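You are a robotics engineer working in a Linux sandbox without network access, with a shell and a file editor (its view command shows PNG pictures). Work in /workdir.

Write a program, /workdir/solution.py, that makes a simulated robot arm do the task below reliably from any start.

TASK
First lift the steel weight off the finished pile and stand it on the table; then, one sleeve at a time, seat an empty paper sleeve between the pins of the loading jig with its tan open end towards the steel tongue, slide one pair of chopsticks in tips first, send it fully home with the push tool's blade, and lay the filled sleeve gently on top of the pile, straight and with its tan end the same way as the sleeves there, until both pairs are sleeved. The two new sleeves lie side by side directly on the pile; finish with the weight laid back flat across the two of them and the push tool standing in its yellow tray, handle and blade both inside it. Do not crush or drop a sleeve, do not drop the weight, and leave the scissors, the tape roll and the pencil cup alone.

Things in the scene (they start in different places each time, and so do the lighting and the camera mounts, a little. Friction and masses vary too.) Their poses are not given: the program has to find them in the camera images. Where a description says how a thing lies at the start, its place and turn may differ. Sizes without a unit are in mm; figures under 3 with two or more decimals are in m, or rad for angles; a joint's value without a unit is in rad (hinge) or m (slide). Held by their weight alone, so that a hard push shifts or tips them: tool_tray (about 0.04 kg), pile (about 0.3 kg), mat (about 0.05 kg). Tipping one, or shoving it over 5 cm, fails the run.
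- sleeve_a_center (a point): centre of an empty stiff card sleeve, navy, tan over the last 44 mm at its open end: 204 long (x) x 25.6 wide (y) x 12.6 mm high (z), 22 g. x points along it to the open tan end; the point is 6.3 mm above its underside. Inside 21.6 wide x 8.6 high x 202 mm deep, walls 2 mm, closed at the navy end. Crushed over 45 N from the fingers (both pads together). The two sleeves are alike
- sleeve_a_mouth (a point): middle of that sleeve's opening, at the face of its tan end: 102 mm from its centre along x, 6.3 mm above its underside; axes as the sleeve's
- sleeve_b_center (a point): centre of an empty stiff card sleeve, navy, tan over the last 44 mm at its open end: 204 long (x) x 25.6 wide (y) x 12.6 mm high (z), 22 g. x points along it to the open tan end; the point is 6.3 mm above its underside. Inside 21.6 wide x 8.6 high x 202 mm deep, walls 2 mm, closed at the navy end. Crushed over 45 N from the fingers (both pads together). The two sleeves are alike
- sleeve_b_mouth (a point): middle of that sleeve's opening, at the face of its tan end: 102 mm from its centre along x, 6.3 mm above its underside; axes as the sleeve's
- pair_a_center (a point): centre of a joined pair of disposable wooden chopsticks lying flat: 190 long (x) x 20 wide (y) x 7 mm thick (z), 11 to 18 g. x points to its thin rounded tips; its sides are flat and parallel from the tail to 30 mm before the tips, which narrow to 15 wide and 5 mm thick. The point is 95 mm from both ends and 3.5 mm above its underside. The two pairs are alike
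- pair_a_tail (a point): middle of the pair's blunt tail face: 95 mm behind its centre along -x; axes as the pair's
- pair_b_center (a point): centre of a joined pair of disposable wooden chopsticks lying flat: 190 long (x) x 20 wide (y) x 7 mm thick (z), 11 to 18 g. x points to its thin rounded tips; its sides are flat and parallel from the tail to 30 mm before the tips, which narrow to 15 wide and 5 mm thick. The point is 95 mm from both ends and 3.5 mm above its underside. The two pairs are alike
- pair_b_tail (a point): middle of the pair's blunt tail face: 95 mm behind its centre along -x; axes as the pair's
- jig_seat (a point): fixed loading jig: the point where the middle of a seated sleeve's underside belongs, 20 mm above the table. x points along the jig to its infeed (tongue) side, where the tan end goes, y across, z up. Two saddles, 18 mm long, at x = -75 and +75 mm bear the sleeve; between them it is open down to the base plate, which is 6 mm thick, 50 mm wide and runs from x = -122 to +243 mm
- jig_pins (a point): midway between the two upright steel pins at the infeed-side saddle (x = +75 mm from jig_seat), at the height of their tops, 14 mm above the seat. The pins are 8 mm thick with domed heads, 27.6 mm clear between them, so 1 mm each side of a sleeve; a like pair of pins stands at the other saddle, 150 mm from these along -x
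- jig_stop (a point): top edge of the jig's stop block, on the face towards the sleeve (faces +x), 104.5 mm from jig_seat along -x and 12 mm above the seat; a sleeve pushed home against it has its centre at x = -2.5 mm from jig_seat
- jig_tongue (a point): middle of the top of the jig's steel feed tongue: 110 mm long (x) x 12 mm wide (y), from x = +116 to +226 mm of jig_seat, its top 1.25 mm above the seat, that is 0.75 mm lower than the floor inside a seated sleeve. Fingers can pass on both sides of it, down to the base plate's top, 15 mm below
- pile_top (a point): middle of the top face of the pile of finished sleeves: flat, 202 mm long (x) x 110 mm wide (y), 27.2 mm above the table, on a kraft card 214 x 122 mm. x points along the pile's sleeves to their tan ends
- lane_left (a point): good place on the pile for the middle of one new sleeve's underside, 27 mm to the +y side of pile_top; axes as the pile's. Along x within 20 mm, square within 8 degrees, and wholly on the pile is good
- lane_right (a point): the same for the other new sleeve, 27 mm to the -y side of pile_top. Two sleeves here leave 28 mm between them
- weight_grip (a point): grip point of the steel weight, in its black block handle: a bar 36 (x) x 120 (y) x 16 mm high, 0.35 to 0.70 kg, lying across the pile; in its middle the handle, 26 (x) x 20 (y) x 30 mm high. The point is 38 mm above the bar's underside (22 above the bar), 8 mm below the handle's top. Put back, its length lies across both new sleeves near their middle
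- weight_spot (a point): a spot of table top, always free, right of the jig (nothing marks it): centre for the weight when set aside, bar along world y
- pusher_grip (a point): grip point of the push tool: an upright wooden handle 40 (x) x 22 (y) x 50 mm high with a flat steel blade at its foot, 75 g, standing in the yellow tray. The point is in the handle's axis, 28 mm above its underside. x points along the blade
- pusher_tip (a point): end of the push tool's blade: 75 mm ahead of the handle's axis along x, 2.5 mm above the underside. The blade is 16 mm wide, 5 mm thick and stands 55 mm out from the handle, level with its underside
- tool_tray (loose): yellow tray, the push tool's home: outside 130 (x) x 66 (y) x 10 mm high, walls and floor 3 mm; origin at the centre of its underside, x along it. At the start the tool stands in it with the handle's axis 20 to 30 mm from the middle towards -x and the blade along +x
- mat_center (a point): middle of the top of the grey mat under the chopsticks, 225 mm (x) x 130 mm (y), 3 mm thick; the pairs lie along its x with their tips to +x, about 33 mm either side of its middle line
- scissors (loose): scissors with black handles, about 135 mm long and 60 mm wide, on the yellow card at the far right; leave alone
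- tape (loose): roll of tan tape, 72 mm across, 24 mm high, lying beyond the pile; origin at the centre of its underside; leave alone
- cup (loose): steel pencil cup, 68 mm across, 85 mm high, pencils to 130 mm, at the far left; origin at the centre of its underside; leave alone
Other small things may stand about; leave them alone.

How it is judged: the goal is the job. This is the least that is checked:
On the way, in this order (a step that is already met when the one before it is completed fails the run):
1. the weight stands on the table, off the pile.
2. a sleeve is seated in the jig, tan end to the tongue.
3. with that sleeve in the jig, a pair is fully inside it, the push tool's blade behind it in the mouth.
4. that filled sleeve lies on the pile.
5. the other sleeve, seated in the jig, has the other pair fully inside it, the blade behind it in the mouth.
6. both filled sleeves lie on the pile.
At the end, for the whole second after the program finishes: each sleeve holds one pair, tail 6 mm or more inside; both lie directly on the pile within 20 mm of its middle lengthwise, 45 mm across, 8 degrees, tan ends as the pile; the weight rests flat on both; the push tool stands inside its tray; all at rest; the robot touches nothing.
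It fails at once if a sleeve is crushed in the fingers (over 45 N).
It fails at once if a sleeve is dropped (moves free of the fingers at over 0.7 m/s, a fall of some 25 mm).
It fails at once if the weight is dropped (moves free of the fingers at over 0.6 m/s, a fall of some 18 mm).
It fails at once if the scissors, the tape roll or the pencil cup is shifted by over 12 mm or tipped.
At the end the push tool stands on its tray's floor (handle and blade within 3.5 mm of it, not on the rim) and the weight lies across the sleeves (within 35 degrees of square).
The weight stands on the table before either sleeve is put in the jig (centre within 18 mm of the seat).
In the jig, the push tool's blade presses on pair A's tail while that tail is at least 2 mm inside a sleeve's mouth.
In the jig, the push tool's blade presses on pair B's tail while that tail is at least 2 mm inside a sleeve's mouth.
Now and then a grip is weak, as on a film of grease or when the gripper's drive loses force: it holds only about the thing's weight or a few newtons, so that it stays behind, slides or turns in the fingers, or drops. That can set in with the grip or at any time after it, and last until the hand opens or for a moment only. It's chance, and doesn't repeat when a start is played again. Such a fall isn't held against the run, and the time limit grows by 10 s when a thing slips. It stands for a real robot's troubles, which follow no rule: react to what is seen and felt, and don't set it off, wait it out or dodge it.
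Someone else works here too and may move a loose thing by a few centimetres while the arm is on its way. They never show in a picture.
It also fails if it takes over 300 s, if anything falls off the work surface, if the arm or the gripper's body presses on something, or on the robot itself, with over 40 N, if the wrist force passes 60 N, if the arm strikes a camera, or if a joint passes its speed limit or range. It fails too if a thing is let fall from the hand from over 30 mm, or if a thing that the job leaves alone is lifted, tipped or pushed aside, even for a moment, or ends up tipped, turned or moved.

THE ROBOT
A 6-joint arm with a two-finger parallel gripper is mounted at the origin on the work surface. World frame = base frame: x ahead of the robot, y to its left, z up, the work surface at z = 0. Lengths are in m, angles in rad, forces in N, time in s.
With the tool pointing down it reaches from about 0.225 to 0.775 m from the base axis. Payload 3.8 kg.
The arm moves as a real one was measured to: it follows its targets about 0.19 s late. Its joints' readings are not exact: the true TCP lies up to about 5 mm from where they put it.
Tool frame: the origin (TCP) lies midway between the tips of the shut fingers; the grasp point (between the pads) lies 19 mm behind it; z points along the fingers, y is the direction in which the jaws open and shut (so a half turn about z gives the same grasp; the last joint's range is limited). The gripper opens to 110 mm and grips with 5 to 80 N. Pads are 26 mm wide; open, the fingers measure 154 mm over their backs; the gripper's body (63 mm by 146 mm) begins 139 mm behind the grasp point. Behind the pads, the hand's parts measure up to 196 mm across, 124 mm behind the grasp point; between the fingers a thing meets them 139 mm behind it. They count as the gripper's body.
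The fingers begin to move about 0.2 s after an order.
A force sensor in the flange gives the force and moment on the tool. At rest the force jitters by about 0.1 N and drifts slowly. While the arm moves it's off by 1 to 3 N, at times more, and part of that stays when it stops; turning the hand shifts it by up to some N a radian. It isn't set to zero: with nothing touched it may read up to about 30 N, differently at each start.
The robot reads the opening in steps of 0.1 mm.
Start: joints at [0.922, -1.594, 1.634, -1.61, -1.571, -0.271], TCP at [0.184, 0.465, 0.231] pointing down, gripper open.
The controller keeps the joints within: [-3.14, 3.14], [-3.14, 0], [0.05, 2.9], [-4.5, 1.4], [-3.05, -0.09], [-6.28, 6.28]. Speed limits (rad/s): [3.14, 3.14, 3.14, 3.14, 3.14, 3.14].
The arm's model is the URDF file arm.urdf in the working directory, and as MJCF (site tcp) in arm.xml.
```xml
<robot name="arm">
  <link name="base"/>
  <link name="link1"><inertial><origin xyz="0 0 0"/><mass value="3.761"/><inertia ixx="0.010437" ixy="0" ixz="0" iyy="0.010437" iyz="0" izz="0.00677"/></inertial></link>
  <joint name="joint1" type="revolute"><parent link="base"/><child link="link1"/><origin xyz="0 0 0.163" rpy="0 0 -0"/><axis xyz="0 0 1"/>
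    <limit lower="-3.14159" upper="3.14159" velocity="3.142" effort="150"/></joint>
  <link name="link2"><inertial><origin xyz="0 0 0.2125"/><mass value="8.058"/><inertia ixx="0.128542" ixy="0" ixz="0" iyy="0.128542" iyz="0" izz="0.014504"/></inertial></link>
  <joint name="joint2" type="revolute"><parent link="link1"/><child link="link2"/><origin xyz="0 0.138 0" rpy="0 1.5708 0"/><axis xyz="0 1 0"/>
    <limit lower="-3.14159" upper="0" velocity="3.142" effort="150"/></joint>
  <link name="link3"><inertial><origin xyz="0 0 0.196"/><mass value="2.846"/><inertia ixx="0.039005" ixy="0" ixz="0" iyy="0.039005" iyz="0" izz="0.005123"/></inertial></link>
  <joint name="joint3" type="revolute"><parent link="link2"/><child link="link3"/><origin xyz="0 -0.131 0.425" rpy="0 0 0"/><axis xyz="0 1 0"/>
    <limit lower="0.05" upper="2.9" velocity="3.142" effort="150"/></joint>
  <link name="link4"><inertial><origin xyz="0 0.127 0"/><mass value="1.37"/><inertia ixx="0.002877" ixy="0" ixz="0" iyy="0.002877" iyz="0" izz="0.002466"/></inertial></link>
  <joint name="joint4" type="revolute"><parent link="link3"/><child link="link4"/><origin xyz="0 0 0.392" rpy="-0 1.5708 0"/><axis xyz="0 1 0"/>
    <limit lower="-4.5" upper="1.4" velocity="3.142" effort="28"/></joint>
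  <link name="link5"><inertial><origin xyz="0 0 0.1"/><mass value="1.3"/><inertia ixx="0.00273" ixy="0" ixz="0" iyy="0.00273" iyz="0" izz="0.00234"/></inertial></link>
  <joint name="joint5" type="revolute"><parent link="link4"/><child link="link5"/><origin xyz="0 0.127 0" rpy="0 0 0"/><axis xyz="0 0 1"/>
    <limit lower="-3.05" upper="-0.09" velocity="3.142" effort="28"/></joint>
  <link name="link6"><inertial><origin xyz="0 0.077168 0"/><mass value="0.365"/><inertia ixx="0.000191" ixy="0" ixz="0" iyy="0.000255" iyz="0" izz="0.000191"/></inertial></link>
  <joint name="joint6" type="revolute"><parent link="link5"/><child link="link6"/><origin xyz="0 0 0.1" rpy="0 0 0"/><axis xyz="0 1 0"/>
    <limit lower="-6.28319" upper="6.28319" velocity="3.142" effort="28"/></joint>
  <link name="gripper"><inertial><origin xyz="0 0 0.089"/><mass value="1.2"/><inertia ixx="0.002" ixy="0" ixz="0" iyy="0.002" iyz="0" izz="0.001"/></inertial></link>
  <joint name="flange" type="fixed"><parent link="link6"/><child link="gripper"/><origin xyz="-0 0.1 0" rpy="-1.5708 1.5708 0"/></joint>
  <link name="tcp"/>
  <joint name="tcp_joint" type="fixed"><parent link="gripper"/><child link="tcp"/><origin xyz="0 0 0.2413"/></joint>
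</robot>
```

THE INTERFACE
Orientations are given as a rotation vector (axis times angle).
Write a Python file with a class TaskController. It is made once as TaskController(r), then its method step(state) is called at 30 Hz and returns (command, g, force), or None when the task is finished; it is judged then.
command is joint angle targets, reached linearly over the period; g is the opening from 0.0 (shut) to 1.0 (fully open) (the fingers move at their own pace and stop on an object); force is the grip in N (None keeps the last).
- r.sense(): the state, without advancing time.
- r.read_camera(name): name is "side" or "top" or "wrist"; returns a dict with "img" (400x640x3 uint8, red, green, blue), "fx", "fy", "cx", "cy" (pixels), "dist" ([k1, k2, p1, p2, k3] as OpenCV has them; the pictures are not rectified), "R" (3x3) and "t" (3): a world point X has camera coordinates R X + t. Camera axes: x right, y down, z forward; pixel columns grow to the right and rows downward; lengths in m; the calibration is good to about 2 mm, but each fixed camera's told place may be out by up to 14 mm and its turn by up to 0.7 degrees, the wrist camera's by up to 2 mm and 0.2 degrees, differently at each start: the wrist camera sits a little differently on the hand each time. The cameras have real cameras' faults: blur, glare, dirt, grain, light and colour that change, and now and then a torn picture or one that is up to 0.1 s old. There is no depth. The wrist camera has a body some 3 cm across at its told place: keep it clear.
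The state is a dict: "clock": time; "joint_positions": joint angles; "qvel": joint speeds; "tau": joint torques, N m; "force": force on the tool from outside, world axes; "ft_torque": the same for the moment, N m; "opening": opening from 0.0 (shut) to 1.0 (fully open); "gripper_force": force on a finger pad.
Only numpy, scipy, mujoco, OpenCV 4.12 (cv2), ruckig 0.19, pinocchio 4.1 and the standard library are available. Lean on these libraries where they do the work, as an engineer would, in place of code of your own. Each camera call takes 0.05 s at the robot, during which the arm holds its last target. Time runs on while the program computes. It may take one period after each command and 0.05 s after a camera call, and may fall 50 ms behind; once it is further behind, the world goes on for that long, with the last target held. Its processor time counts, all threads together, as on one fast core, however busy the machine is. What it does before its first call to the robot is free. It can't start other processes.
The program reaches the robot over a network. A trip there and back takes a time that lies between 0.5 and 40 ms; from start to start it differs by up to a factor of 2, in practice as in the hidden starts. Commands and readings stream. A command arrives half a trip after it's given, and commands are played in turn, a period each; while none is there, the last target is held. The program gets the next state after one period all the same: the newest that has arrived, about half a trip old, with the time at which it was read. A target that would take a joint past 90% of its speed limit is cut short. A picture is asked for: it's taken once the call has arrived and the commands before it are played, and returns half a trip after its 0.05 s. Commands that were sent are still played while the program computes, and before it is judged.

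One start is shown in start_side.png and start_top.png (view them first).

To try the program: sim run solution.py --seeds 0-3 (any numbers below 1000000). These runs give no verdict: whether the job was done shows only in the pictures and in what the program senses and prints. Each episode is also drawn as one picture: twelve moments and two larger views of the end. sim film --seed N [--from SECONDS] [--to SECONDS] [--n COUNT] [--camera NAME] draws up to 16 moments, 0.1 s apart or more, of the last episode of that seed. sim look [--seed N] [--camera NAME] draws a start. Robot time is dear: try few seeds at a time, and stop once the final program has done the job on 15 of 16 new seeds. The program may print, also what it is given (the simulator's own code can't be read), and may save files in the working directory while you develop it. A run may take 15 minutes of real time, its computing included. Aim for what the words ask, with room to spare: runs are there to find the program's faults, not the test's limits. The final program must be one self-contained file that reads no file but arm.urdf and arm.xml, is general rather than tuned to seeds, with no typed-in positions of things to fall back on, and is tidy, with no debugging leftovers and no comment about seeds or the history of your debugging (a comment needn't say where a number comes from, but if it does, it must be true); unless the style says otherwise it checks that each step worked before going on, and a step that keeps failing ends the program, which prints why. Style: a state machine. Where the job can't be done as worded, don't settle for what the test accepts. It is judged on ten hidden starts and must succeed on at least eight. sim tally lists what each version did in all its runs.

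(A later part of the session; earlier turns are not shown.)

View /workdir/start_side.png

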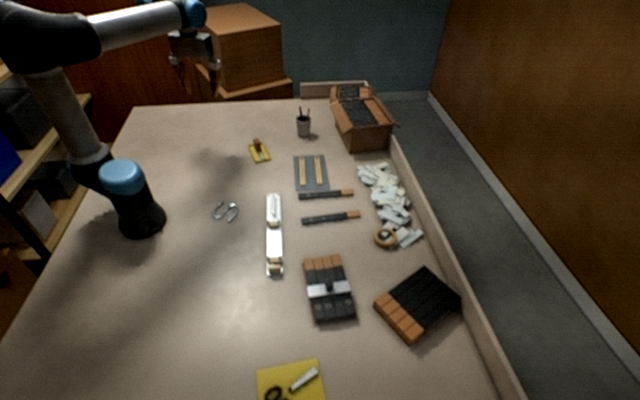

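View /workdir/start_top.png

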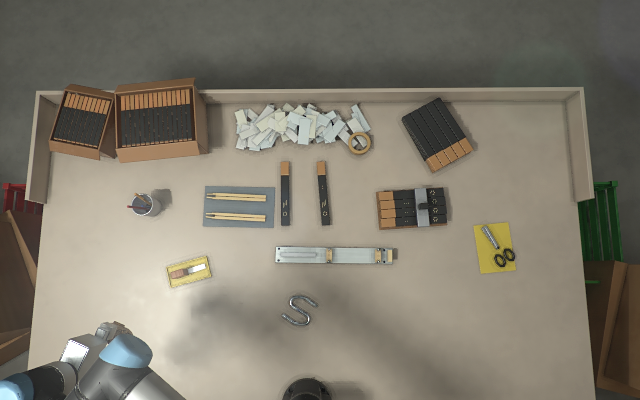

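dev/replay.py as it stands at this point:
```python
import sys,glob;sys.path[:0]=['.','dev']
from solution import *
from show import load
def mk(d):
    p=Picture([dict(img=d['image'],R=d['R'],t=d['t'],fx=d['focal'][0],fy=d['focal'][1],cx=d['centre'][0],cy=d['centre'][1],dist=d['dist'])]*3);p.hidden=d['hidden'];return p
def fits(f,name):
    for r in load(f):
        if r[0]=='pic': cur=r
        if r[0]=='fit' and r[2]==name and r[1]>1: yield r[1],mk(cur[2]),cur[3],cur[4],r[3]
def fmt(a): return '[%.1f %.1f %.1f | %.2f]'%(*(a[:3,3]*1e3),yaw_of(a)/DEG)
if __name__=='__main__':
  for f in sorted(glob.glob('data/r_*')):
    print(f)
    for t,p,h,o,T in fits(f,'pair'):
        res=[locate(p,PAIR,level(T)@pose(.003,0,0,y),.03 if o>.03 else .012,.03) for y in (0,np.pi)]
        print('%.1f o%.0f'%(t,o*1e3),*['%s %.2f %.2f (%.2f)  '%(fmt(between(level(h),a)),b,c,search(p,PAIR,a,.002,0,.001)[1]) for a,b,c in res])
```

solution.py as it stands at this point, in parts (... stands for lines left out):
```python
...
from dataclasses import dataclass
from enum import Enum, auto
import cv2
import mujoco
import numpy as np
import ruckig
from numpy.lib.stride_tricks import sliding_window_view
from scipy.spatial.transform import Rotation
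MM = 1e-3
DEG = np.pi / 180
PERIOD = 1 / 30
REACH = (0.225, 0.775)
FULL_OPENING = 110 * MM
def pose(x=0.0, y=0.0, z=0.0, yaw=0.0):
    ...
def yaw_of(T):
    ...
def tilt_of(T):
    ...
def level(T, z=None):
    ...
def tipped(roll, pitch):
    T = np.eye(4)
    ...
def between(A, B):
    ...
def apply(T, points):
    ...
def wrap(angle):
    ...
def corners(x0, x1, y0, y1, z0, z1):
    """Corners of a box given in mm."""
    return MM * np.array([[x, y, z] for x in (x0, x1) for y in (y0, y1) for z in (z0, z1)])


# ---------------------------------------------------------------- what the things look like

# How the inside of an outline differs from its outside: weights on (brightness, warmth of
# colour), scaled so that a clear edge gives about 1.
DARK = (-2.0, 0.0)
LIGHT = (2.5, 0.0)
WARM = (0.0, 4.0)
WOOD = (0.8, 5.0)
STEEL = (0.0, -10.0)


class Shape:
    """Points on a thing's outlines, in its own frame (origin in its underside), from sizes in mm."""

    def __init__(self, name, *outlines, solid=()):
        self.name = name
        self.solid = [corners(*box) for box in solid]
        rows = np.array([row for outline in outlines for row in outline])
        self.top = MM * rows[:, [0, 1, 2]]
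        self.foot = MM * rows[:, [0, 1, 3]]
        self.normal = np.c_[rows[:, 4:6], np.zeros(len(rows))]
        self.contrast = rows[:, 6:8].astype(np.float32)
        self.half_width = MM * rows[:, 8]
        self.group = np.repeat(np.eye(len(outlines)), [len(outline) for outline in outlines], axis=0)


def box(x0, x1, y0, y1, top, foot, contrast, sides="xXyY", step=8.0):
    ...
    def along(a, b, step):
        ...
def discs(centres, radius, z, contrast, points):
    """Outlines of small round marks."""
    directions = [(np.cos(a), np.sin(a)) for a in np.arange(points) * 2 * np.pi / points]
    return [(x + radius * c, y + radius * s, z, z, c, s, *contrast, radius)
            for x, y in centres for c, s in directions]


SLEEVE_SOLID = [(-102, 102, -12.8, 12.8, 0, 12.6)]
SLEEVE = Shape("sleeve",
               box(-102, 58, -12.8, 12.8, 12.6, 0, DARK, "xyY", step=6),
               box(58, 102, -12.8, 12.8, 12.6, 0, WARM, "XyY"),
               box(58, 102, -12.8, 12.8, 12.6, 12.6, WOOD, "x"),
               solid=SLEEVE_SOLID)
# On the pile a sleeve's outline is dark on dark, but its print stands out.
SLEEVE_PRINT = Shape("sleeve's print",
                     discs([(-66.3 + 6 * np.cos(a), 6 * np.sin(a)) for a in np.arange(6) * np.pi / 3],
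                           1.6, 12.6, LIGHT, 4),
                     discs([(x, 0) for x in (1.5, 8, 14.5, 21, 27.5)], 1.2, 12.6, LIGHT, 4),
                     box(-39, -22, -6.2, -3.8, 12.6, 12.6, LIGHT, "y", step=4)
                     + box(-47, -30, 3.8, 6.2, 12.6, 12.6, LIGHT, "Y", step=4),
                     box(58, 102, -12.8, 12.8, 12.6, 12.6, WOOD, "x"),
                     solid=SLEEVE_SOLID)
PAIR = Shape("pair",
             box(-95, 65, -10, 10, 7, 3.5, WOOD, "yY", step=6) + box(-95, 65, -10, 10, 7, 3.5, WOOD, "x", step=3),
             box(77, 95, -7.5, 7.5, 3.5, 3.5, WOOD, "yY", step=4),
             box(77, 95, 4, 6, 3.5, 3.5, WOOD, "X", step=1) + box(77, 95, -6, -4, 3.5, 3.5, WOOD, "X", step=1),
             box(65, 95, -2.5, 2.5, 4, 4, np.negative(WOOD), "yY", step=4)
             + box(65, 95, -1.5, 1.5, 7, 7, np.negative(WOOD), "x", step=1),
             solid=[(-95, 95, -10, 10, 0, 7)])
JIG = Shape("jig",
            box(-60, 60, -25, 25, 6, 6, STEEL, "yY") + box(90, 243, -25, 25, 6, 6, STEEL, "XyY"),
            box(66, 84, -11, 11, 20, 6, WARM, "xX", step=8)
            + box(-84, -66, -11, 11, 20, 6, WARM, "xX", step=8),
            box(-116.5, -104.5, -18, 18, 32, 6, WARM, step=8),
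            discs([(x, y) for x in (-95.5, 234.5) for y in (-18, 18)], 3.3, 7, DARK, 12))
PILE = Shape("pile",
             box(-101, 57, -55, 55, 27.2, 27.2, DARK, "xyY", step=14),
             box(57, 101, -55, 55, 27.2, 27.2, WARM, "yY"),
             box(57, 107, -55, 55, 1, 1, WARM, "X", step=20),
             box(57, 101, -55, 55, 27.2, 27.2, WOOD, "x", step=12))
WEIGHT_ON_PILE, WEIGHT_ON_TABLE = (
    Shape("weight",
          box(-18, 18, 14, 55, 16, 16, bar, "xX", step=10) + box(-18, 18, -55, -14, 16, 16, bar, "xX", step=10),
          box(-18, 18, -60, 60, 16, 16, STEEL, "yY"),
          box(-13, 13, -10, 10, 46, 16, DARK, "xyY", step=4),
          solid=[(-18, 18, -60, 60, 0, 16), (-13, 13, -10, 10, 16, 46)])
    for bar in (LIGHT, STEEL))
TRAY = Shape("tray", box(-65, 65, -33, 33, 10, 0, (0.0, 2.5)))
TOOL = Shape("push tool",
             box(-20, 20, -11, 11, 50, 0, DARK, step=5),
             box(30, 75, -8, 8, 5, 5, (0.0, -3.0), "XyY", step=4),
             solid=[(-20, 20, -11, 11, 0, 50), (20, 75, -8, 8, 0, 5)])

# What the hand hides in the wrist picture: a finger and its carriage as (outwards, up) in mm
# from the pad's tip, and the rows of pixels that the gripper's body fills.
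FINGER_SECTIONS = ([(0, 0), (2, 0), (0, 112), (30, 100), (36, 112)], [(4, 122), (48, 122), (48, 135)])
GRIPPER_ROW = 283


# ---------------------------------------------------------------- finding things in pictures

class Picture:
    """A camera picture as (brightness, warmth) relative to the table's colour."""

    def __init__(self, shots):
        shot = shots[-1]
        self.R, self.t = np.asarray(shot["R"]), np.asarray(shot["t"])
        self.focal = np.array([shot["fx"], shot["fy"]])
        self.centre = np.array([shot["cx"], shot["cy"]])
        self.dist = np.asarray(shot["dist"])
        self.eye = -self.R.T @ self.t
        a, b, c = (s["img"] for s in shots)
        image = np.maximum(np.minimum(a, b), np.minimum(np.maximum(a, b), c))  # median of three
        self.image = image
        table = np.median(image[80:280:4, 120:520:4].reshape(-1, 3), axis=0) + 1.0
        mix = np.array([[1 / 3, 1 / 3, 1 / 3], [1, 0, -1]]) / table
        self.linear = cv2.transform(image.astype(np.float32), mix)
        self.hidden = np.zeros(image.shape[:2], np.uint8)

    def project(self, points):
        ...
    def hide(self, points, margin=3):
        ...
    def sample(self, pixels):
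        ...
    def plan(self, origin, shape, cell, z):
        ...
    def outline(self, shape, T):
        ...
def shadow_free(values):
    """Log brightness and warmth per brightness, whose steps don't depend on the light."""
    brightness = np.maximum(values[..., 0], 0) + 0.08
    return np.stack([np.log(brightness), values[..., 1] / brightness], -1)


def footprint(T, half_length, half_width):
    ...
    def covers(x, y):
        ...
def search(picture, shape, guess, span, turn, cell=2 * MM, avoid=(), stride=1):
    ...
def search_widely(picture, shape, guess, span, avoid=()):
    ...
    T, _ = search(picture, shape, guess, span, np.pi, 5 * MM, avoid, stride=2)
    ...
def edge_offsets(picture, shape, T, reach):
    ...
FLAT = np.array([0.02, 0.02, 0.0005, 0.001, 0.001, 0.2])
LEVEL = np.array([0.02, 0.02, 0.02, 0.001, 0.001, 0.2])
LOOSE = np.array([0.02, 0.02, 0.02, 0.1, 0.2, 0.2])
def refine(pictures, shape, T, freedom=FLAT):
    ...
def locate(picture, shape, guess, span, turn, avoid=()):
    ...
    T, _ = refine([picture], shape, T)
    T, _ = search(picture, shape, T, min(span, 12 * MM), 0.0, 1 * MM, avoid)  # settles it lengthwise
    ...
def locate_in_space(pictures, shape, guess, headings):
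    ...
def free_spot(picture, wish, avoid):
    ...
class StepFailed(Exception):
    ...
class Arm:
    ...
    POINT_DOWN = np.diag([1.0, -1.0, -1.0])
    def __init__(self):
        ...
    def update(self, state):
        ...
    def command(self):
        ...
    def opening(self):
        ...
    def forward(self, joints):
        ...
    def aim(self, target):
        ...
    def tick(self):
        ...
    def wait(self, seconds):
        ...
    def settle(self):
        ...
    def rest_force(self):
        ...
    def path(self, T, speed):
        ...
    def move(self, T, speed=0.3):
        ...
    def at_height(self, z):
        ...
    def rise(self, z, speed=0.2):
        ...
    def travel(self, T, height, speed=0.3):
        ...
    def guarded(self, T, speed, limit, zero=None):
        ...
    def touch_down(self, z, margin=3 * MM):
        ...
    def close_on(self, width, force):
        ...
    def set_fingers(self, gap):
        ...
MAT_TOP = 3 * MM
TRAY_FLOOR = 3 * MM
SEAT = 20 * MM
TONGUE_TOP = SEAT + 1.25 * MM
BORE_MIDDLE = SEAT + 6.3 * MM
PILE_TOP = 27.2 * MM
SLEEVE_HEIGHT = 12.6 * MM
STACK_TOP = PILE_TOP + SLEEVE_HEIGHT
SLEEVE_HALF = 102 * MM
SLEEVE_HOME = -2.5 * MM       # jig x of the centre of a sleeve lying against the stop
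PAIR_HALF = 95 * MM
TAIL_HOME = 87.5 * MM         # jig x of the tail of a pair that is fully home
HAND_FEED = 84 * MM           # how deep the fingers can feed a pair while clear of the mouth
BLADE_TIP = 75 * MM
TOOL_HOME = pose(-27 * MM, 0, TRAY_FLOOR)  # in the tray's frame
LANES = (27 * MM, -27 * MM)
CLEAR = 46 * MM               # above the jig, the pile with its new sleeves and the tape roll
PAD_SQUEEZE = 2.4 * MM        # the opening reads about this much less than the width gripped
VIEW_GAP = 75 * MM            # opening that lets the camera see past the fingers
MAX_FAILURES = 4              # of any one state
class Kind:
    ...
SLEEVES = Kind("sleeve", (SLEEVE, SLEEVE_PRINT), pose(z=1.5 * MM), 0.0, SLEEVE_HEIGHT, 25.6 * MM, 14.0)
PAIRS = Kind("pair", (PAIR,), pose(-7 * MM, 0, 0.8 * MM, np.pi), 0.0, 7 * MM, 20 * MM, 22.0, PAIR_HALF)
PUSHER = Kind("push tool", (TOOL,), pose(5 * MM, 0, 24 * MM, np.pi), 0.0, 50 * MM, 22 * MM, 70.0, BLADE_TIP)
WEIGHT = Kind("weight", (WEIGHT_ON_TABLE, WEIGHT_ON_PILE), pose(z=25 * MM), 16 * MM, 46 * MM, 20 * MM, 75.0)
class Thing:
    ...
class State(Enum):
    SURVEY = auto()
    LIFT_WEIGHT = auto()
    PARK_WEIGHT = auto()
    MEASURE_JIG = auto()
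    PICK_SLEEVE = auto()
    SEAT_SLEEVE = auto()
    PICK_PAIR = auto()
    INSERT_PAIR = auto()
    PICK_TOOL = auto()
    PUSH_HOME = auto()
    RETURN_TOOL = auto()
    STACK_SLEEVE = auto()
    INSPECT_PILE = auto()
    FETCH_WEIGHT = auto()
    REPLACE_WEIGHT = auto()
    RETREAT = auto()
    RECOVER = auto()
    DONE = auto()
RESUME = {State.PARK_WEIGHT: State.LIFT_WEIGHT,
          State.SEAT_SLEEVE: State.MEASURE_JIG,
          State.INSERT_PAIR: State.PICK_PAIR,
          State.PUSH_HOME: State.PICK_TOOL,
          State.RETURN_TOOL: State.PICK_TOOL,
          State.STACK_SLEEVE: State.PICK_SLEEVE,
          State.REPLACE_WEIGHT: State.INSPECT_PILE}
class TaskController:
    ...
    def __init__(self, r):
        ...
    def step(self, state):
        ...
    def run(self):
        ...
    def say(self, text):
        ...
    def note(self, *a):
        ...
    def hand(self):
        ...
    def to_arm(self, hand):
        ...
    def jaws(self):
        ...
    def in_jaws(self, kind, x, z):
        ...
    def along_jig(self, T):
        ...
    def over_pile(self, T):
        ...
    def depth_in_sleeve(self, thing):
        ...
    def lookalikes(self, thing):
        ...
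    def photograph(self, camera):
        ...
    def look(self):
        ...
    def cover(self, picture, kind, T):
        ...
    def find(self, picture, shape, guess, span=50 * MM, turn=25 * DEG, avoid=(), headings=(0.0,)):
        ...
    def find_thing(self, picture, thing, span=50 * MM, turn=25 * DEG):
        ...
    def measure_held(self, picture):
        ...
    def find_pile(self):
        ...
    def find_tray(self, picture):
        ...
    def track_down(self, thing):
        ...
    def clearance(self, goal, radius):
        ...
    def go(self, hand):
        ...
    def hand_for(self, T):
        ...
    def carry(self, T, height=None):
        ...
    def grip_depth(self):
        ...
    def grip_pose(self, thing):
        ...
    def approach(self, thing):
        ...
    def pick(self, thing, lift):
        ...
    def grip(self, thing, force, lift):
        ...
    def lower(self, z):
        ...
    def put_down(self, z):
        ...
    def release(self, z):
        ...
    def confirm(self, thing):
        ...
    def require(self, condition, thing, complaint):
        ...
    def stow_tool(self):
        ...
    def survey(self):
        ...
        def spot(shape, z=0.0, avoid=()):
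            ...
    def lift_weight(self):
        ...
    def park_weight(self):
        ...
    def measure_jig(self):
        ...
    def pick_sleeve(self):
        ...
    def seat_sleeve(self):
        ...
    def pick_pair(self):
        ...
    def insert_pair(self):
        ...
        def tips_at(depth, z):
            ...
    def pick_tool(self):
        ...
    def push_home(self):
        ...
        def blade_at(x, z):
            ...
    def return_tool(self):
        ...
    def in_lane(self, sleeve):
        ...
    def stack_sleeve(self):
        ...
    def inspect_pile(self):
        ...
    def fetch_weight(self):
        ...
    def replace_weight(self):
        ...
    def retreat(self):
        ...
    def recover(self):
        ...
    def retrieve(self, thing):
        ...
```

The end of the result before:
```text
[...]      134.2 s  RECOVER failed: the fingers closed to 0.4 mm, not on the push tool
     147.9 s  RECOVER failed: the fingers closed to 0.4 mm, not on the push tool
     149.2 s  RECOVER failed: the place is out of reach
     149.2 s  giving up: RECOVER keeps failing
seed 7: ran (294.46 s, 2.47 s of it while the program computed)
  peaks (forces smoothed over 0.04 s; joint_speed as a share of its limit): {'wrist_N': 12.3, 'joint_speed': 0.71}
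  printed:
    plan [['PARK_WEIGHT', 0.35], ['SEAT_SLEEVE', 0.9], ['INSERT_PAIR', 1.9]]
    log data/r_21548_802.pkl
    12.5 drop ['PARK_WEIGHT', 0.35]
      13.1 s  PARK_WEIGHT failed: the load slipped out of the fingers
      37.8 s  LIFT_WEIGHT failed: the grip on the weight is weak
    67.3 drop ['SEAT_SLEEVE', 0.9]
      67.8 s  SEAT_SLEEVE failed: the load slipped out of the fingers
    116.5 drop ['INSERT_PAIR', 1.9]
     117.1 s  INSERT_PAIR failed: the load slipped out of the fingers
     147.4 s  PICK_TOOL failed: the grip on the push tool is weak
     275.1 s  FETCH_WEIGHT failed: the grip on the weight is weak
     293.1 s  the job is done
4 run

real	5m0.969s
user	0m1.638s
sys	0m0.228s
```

```bash
cd /workdir; python3 dev/show.py data/log2.pkl txt 34 62;python3 dev/show.py data/log2.pkl txt 100 116; echo; python3 dev/show.py data/log5.pkl txt 50 180|grep -v "^ *[0-9.]* *grip"; echo; python3 dev/show.py data/log6.pkl txt 52 65;python3 dev/show.py data/log6.pkl txt 103 125; for a in "2 36 44" "2 103 109" "5 124 150" "6 54 60" "6 105 118" "7 13 20" "7 68 76" "7 117 124"; do set -- $a; python3 dev/show.py data/log$1.pkl pics $2 $3 1.2; cp /tmp/a.png /tmp/p_$1_$2.png; done
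python3 - <<'E'
import cv2,numpy as np
def L(*n):
    im=np.hstack([cv2.imread('/tmp/p_%s.png'%k)[:350,:288*m] for k,m in n]);return np.pad(im,((0,0),(0,max(0,2016-im.shape[1])),(0,0)))[:,:2016]
cv2.imwrite('/tmp/a.png',np.vstack([L(('2_36',3),('2_103',4)),L(('5_124',7)),L(('6_54',3),('6_105',4)),L(('7_13',2),('7_68',2),('7_117',3))]))
E
```

View /tmp/a.png

```text
  34.8 SEAT_SLEEVE failed: the load slipped out of the fingers
  34.8 RECOVER
  36.7    see sleeve [468.3 -126.2 24.0 | 71.65 p0.00] 0.58 0.00
  39.5    see sleeve [469.8 -125.6 12.8 | 71.81 p-6.11] 0.58 0.86
  39.5    see sleeve [469.8 -125.6 12.8 | 71.81 p-6.11] 0.58 0.86
  39.5    found [469.8 -125.6 12.8 | 71.81 p-6.11] 6.3714 0.0000
  44.0    grip 0.0247 14.0000
  49.3    early 0.0020
  50.5 MEASURE_JIG
  52.9    see jig [446.3 -140.9 0.0 | 86.15 p0.00] 0.64 0.73
  54.5    see jig [445.9 -141.9 0.0 | 86.15 p0.00] 0.74 0.91
  56.2    see jig [446.1 -141.4 0.0 | 86.14 p0.00] 0.64 0.70
  56.2    jig [446.0 -141.7 0.0 | 86.16 p0.00]
  56.2 PICK_SLEEVE
  58.9    see sleeve [634.2 -54.3 0.0 | -6.62 p0.00] 0.82 1.00
 100.4    grip 0.0196 69.9989
 101.5    see push tool [425.7 302.7 33.2 | -86.50 p0.00] 0.58 0.82
 101.5    held [4.7 0.6 -24.0 | 179.26 p0.00]
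 101.5 PUSH_HOME
 102.3 PUSH_HOME failed: the load slipped out of the fingers
 102.3 RECOVER
 104.3    see push tool [433.3 277.8 24.0 | -87.93 p0.00] 0.36 0.00
 106.8    see push tool [433.1 281.0 6.9 | -88.38 p2.77] 0.36 0.91
 106.8    see push tool [433.1 281.0 6.9 | -88.38 p2.77] 0.36 0.91
 106.8    found [433.1 281.0 6.9 | -88.38 p2.77] 2.8482 0.0030
 106.8 PICK_TOOL
 108.2    see push tool [437.8 283.7 3.0 | -92.99 p0.00] 0.29 0.55
 108.2 PICK_TOOL failed: the push tool isn't where it was
 108.2 RECOVER
 110.5    see push tool [423.1 277.0 3.0 | -76.38 p0.00] 0.31 0.00
 113.3    see push tool [433.2 280.7 5.9 | -88.54 p3.15] 0.31 0.85
 113.3    see push tool [433.2 280.7 5.9 | -88.54 p3.15] 0.31 0.85
 113.3    found [433.2 280.7 5.9 | -88.54 p3.15] 3.1470 0.0030
 113.3 PICK_TOOL
 114.8    see push tool [433.4 283.5 3.0 | -88.53 p0.00] 0.28 0.58
 114.8 PICK_TOOL failed: the push tool isn't where it was
 114.8 RECOVER

  52.7    see pair [439.4 115.8 30.3 | -92.47 p0.00] 0.87 0.95
  52.7    held [-6.3 -0.1 -0.8 | 179.34 p0.00]
  52.7    see sleeve [431.2 -89.5 20.0 | 88.07 p0.00] 0.87 0.85
  52.7    mouth one [101.9 0.6 0.0 | -0.02 p0.00]
  52.7    mouth two [102.1 0.6 0.0 | 0.21 p0.00]
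  55.1    early -0.0001
  62.2    see pair [436.1 29.2 21.2 | -91.05 p0.00] 0.56 0.98
  62.2 PICK_TOOL
  65.2    see push tool [406.2 388.0 3.0 | -80.17 p0.00] 0.68 0.81
  66.2    see push tool [406.2 387.4 3.0 | -79.85 p0.00] 0.69 0.66
  71.1    see push tool [406.5 383.2 33.2 | -79.30 p0.00] 0.73 0.87
  71.1    held [0.8 1.1 -24.0 | -179.55 p0.00]
  71.1 PUSH_HOME
  74.9    early -0.0010
  80.8    pushed 0.0981 [0.44 0.08 0.05]
  81.3 PUSH_HOME failed: the blade stopped 10.6 mm from where the tail belongs
  81.3 RECOVER
  83.8    see tray [417.6 353.2 0.0 | -80.11 p0.00] 0.93 0.85
  87.3    early 0.0032
  89.0 PICK_TOOL
  90.0    see push tool [414.1 376.8 3.0 | -80.01 p0.00] 0.73 0.83
  95.0    see push tool [413.2 382.3 33.2 | -80.06 p0.00] 0.90 0.98
  95.0    held [10.6 0.5 -24.0 | 179.85 p0.00]
  95.0 PUSH_HOME
  98.8    early -0.0012
 106.0    pushed 0.0879 [0.44 0.06 0.05]
 106.6 RETURN_TOOL
 109.1    see tray [416.4 355.7 0.0 | -77.85 p0.00] 0.91 0.81
 112.4    early 0.0012
 114.3    see push tool [410.7 382.7 3.0 | -78.01 p0.00] 0.86 0.84
 114.3    see tray [417.0 354.2 0.0 | -80.84 p0.00] 0.89 0.56
 114.3    in tray [49.65 13.64]
 114.3 PICK_SLEEVE
 117.3    see sleeve [431.6 -92.4 20.0 | 87.88 p0.00] 0.86 0.79
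 121.5    see sleeve [431.6 -92.5 45.9 | 87.90 p0.00] 0.84 0.95
 121.5    held [-0.1 0.6 -1.5 | -0.08 p0.00]
 121.5 STACK_SLEEVE
 123.2    see pile [536.5 -245.4 0.0 | 83.46 p0.00] 0.90 0.76
 124.3 STACK_SLEEVE failed: the load slipped out of the fingers
 124.3 RECOVER
 126.2    see sleeve [573.9 -248.1 24.0 | 83.45 p0.00] 0.70 0.00
 129.0    see sleeve [574.8 -255.7 29.5 | 83.45 p-3.23] 0.70 0.68
 129.0    see sleeve [574.8 -255.7 29.5 | 83.45 p-3.23] 0.70 0.68
 129.0    found [574.8 -255.7 29.5 | 83.45 p-3.23] 13.7341 0.0272
 133.4 RECOVER failed: the fingers closed to 0.5 mm, not on the sleeve
 133.4 RECOVER
 136.0    see sleeve [646.5 -129.5 24.0 | -11.28 p0.00] 0.75 0.00
 139.6    see sleeve [642.7 -111.3 2.3 | -8.58 p-0.00] 0.75 0.90
 139.6    see sleeve [642.7 -111.3 2.3 | -8.58 p-0.00] 0.75 0.90
 139.6    found [642.7 -111.3 2.3 | -8.58 p-0.00] 0.0017 0.0000
 139.6 PICK_SLEEVE
 141.5    see sleeve [642.7 -111.5 0.0 | -8.44 p0.00] 0.94 0.92
 144.6    floor 0.0036
 146.8    see sleeve [642.2 -111.4 45.9 | -8.55 p0.00] 0.87 0.91
 146.8    held [-0.5 0.7 -1.5 | -0.19 p0.00]
 146.8 SEAT_SLEEVE
 149.1    see sleeve [431.6 -89.2 46.0 | 87.98 p0.00] 0.84 0.86
 149.1    held [-0.3 0.7 -1.5 | -0.11 p0.00]
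 153.0    early -0.0015
 154.8    see sleeve [431.9 -89.6 20.0 | 87.90 p0.00] 0.85 0.89
 154.8    seated [0.9 -0.3 20.0 | -0.11 p0.00]
 154.8 PICK_TOOL
 158.1    see push tool [411.8 376.6 3.0 | -77.83 p0.00] 0.72 0.86
 162.9    see push tool [410.7 382.0 33.1 | -77.90 p0.00] 0.90 1.00
 162.9    held [10.5 0.5 -24.0 | 179.82 p0.00]
 162.9 PUSH_HOME
 166.7    early -0.0007
 174.8    pushed 0.0816 None
 175.5 PUSH_HOME failed: the blade met no stop -5.9 mm from where the tail belongs
 175.5 RECOVER
 177.9    see tray [417.9 352.5 0.0 | -79.01 p0.00] 0.90 0.70

  53.1 INSERT_PAIR failed: the load slipped out of the fingers
  53.1 RECOVER
  54.9    see pair [504.6 66.6 3.0 | -60.38 p0.00] 0.54 0.00
  57.9    see pair [505.1 66.7 2.1 | -61.09 p0.00] 0.54 0.93
  57.9    see pair [505.1 66.7 2.1 | -61.09 p0.00] 0.54 0.93
  57.9    found [505.1 66.7 2.1 | -61.09 p0.00] 0.0009 0.0030
  57.9 PICK_PAIR
  60.0    see pair [505.2 66.6 3.0 | -61.04 p0.00] 0.73 1.00
  63.7    floor -0.0002
  64.6    grip 0.0175 21.9999
 103.5 RETURN_TOOL
 104.7 RETURN_TOOL failed: the load slipped out of the fingers
 104.7 RECOVER
 106.3    see push tool [462.7 200.6 3.0 | 26.31 p0.00] 0.29 0.00
 110.1    see push tool [465.6 206.0 -11.4 | 13.15 p-0.00] 0.29 0.37
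 110.1    see push tool [465.6 206.0 -11.4 | 13.15 p-0.00] 0.29 0.37
 110.1 RECOVER failed: how the push tool lies can't be made out
 110.1 RECOVER
 112.0    see push tool [571.7 79.6 3.0 | -6.69 p0.00] 0.27 0.00
 115.2    see push tool [582.0 72.2 11.4 | -1.92 p-7.65] 0.27 0.52
 115.2    see push tool [582.0 72.2 11.4 | -1.92 p-7.65] 0.27 0.52
 115.2    found [582.0 72.2 11.4 | -1.92 p-7.65] 17.1989 0.0030
 122.0    grip 0.0004 0.0000
 122.0 RECOVER failed: the fingers closed to 0.4 mm, not on the push tool
 122.0 RECOVER
 124.6    see push tool [590.0 -46.1 3.0 | -12.42 p0.00] 0.40 0.00
```

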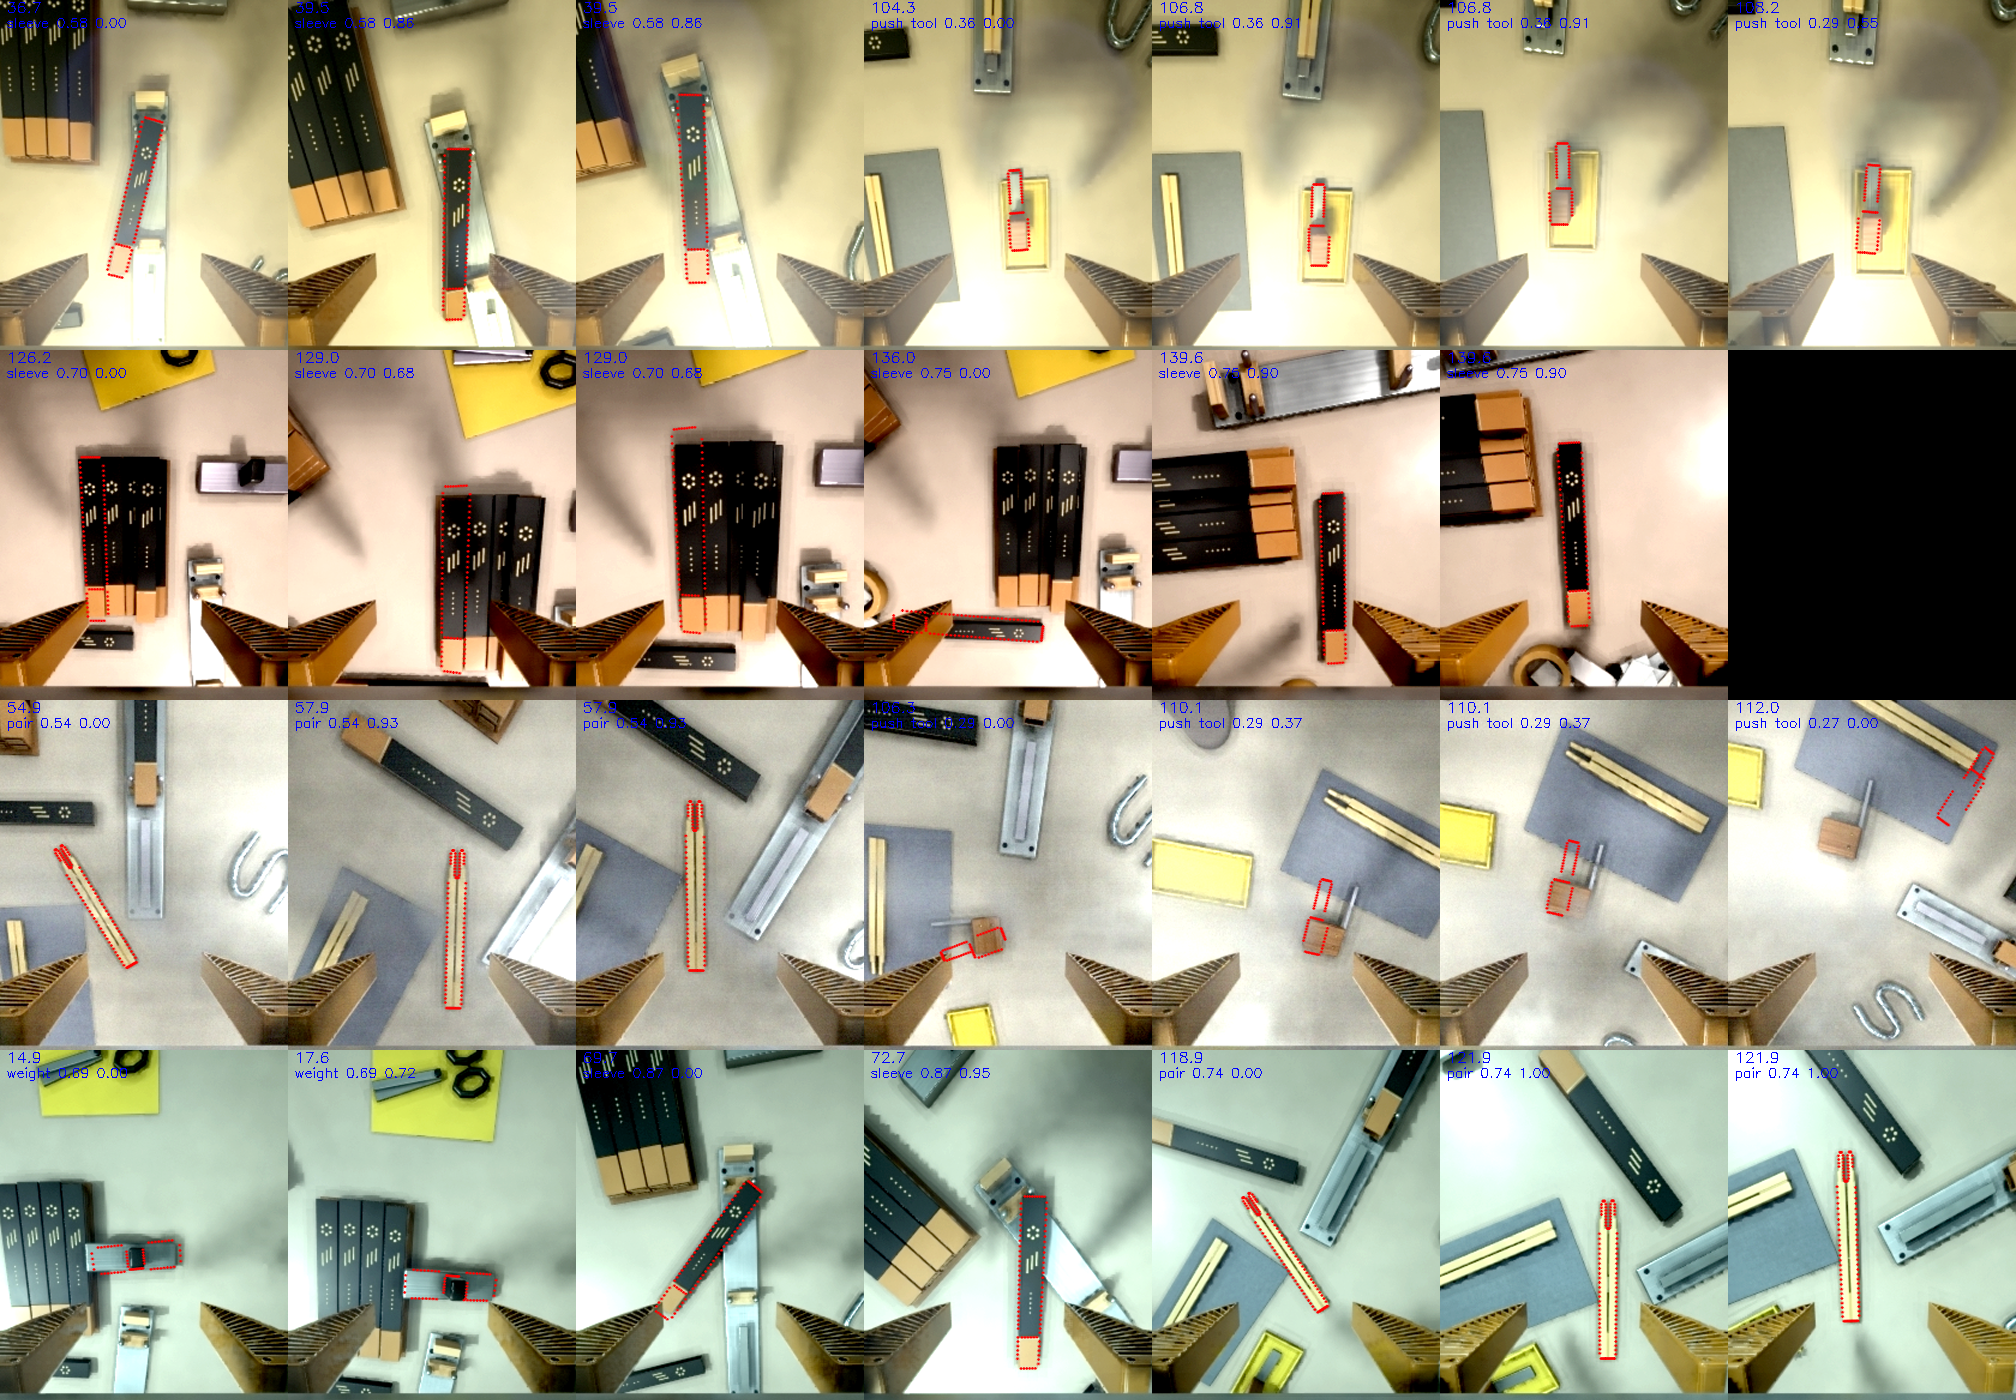

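```bash
cd /workdir; python3 - <<'E'
s=open('solution.py').read()
def rep(a,b,n=1):
    global s
    assert s.count(a)>=1,a
    s=s.replace(a,b)
a=s.index('# How the inside of an outline');b=s.index('class Shape')
s=s[:a]+'''# How the inside of an outline differs from its outside: weights on brightness, warmth (red less
# blue) and redness (red less green), scaled so that a clear edge gives about 1.
DARK = (-2.0, 0.0, 0.0)
LIGHT = (2.5, 0.0, 0.0)
WARM = (0.0, 4.0, 0.0)
WOOD = (0.8, 5.0, 0.0)
BROWN = (-1.0, 0.0, 7.0)
YELLOW = (0.0, 3.0, -2.0)
GREY = (0.0, -5.0, 0.0)
STEEL = (0.0, -10.0, 0.0)


'''+s[b:]
rep("rows[:, 6:8]","rows[:, 6:9]");rep("MM * rows[:, 8]","MM * rows[:, 9]")
rep("10, 0, (0.0, 2.5)))","10, 0, YELLOW))")
rep('''             box(-20, 20, -11, 11, 50, 0, DARK, step=5),
             box(30, 75, -8, 8, 5, 5, (0.0, -3.0), "XyY", step=4),
''','''             box(-20, 20, -11, 11, 50, 0, BROWN, step=5),
             box(26, 75, -8, 8, 5, 5, GREY, "yY", step=5) + box(26, 75, -8, 8, 5, 5, GREY, "X", step=3),
''')
rep("[1, 0, -1]]) / table","[1, 0, -1], [1, -1, 0]]) / table")
rep("as (brightness, warmth) relative","as brightness, warmth and redness relative")
rep('''    """Log brightness and warmth per brightness, whose steps don't depend on the light."""
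    brightness = np.maximum(values[..., 0], 0) + 0.08
    return np.stack([np.log(brightness), values[..., 1] / brightness], -1)''','''    """Log brightness and colour per brightness, whose steps don't depend on the light."""
    brightness = np.maximum(values[..., :1], 0) + 0.08
    return np.concatenate([np.log(brightness), values[..., 1:] / brightness], -1)''')
open('solution.py','w').write(s)
E
cat > dev/t5.py <<'E'
from replay import *
for name,sh in (('push tool',TOOL),('tray',TRAY)):
  for f in sorted(glob.glob('data/log*.pkl')):
    o=[]
    for t,p,h,op,T in fits(f,name):
        z=T[2,3] if op<.03 and name!='tray' else (.003 if name!='tray' else 0)
        a,b,c=locate(p,sh,level(T,z)@pose(.003,0,0),.03,.1)
        o.append('%.0f%s %+.1f %.2f %.2f'%(t,'h' if op<.03 else '',between(level(T),a)[0,3]*1e3,b,c))
    print(name,f,' | '.join(o[:14]))
E
PYTHONPATH=dev:$PYTHONPATH python3 dev/t5.py; python3 dev/show.py data/log5.pkl pics 64 96 2.5
```

View /tmp/a.png

```text
push tool data/log11.pkl 68 -0.1 0.99 0.98 | 70 +0.0 0.98 0.98 | 75h -0.1 0.98 1.00 | 93 -0.1 0.99 1.00 | 167 +0.0 0.98 1.00 | 172h -0.1 0.99 1.00 | 190 -0.1 0.99 1.00
push tool data/log2.pkl 97 -0.3 0.74 0.95 | 101h -0.2 0.80 0.98 | 104 -5.1 0.55 0.83 | 107 -2.3 0.54 0.83 | 107 -2.5 0.54 0.82 | 108 +1.7 0.57 0.72 | 110 -4.5 0.45 0.83 | 113 -2.8 0.45 0.75 | 113 -1.2 0.60 0.66 | 115 +0.5 0.56 0.83 | 117 -0.9 0.52 0.83 | 120 -2.6 0.48 0.80 | 120 -2.9 0.58 0.83 | 121 +0.6 0.56 0.83
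push tool data/log3.pkl 93 -0.1 0.92 0.89 | 98h -0.1 0.92 0.84 | 117 -0.6 0.79 0.77 | 173 -0.5 0.92 0.82 | 178h -0.2 0.97 0.89 | 197 -0.8 0.79 0.80
push tool data/log4.pkl 67 +0.1 0.97 0.98 | 72h -0.5 0.95 0.98 | 92 -0.2 0.93 0.86 | 154 -0.6 0.97 0.83 | 159h -0.3 0.92 0.91 | 178 -0.3 0.94 0.86
push tool data/log5.pkl 65 -0.0 0.93 0.74 | 66 +1.7 0.85 0.66 | 71h -0.1 0.97 0.93 | 90 -5.5 0.91 0.89 | 95h -0.0 1.00 1.00 | 114 +0.1 0.97 0.88 | 158 -5.4 0.92 0.85 | 163h -0.0 1.00 1.00 | 184 +0.0 0.92 0.85 | 188h -0.0 0.99 0.98 | 209 +0.2 0.93 0.85 | 214h -0.0 0.98 0.98 | 234 +0.2 0.92 0.85 | 239h -0.0 0.99 1.00
push tool data/log6.pkl 80 +0.2 0.83 1.00 | 87 +0.1 0.78 0.95 | 91h +0.0 0.95 1.00 | 106 -0.1 0.49 0.45 | 110 -0.3 0.40 0.43 | 110 +0.8 0.36 0.40 | 112 +10.1 0.34 0.48 | 115 -0.7 0.31 0.45 | 115 -0.4 0.31 0.45 | 125 +1.1 0.45 0.51 | 128 +2.0 0.27 0.51 | 128 +3.5 0.37 0.55 | 137 -5.5 0.47 0.52 | 141 -0.4 0.40 0.57
push tool data/log7.pkl 144 -1.4 0.98 0.80 | 150 +0.0 0.98 0.86 | 155h +0.2 0.96 0.91 | 174 +0.2 0.96 0.91 | 229 -0.4 0.97 0.94 | 233h +0.5 0.96 0.91 | 253 +0.2 0.97 1.00
tray data/log11.pkl 4 -0.1 0.78 0.88 | 87h +0.1 0.88 0.92 | 93 -0.1 0.89 0.88 | 185h -0.1 0.88 0.95 | 190 -0.1 0.89 0.95
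tray data/log2.pkl 
tray data/log3.pkl 112h -0.1 0.91 0.73 | 117 -0.1 0.93 0.77 | 191h +0.5 0.93 0.65 | 197 +0.1 0.89 0.73
tray data/log4.pkl 86h +0.0 0.96 0.90 | 92 -0.0 0.96 1.00 | 173h -0.1 0.96 0.95 | 178 -0.0 0.96 1.00
tray data/log5.pkl 84h -4.6 0.93 0.95 | 109h -0.2 0.90 0.89 | 114 -3.6 0.90 0.88 | 178h -5.5 0.88 0.86 | 203h +0.1 0.93 0.79 | 229h +0.0 0.94 0.87
tray data/log6.pkl 
tray data/log7.pkl 169h -0.1 0.91 1.00 | 174 +0.1 0.91 0.89 | 248h -0.1 0.90 0.95 | 253 +0.1 0.91 0.88
```

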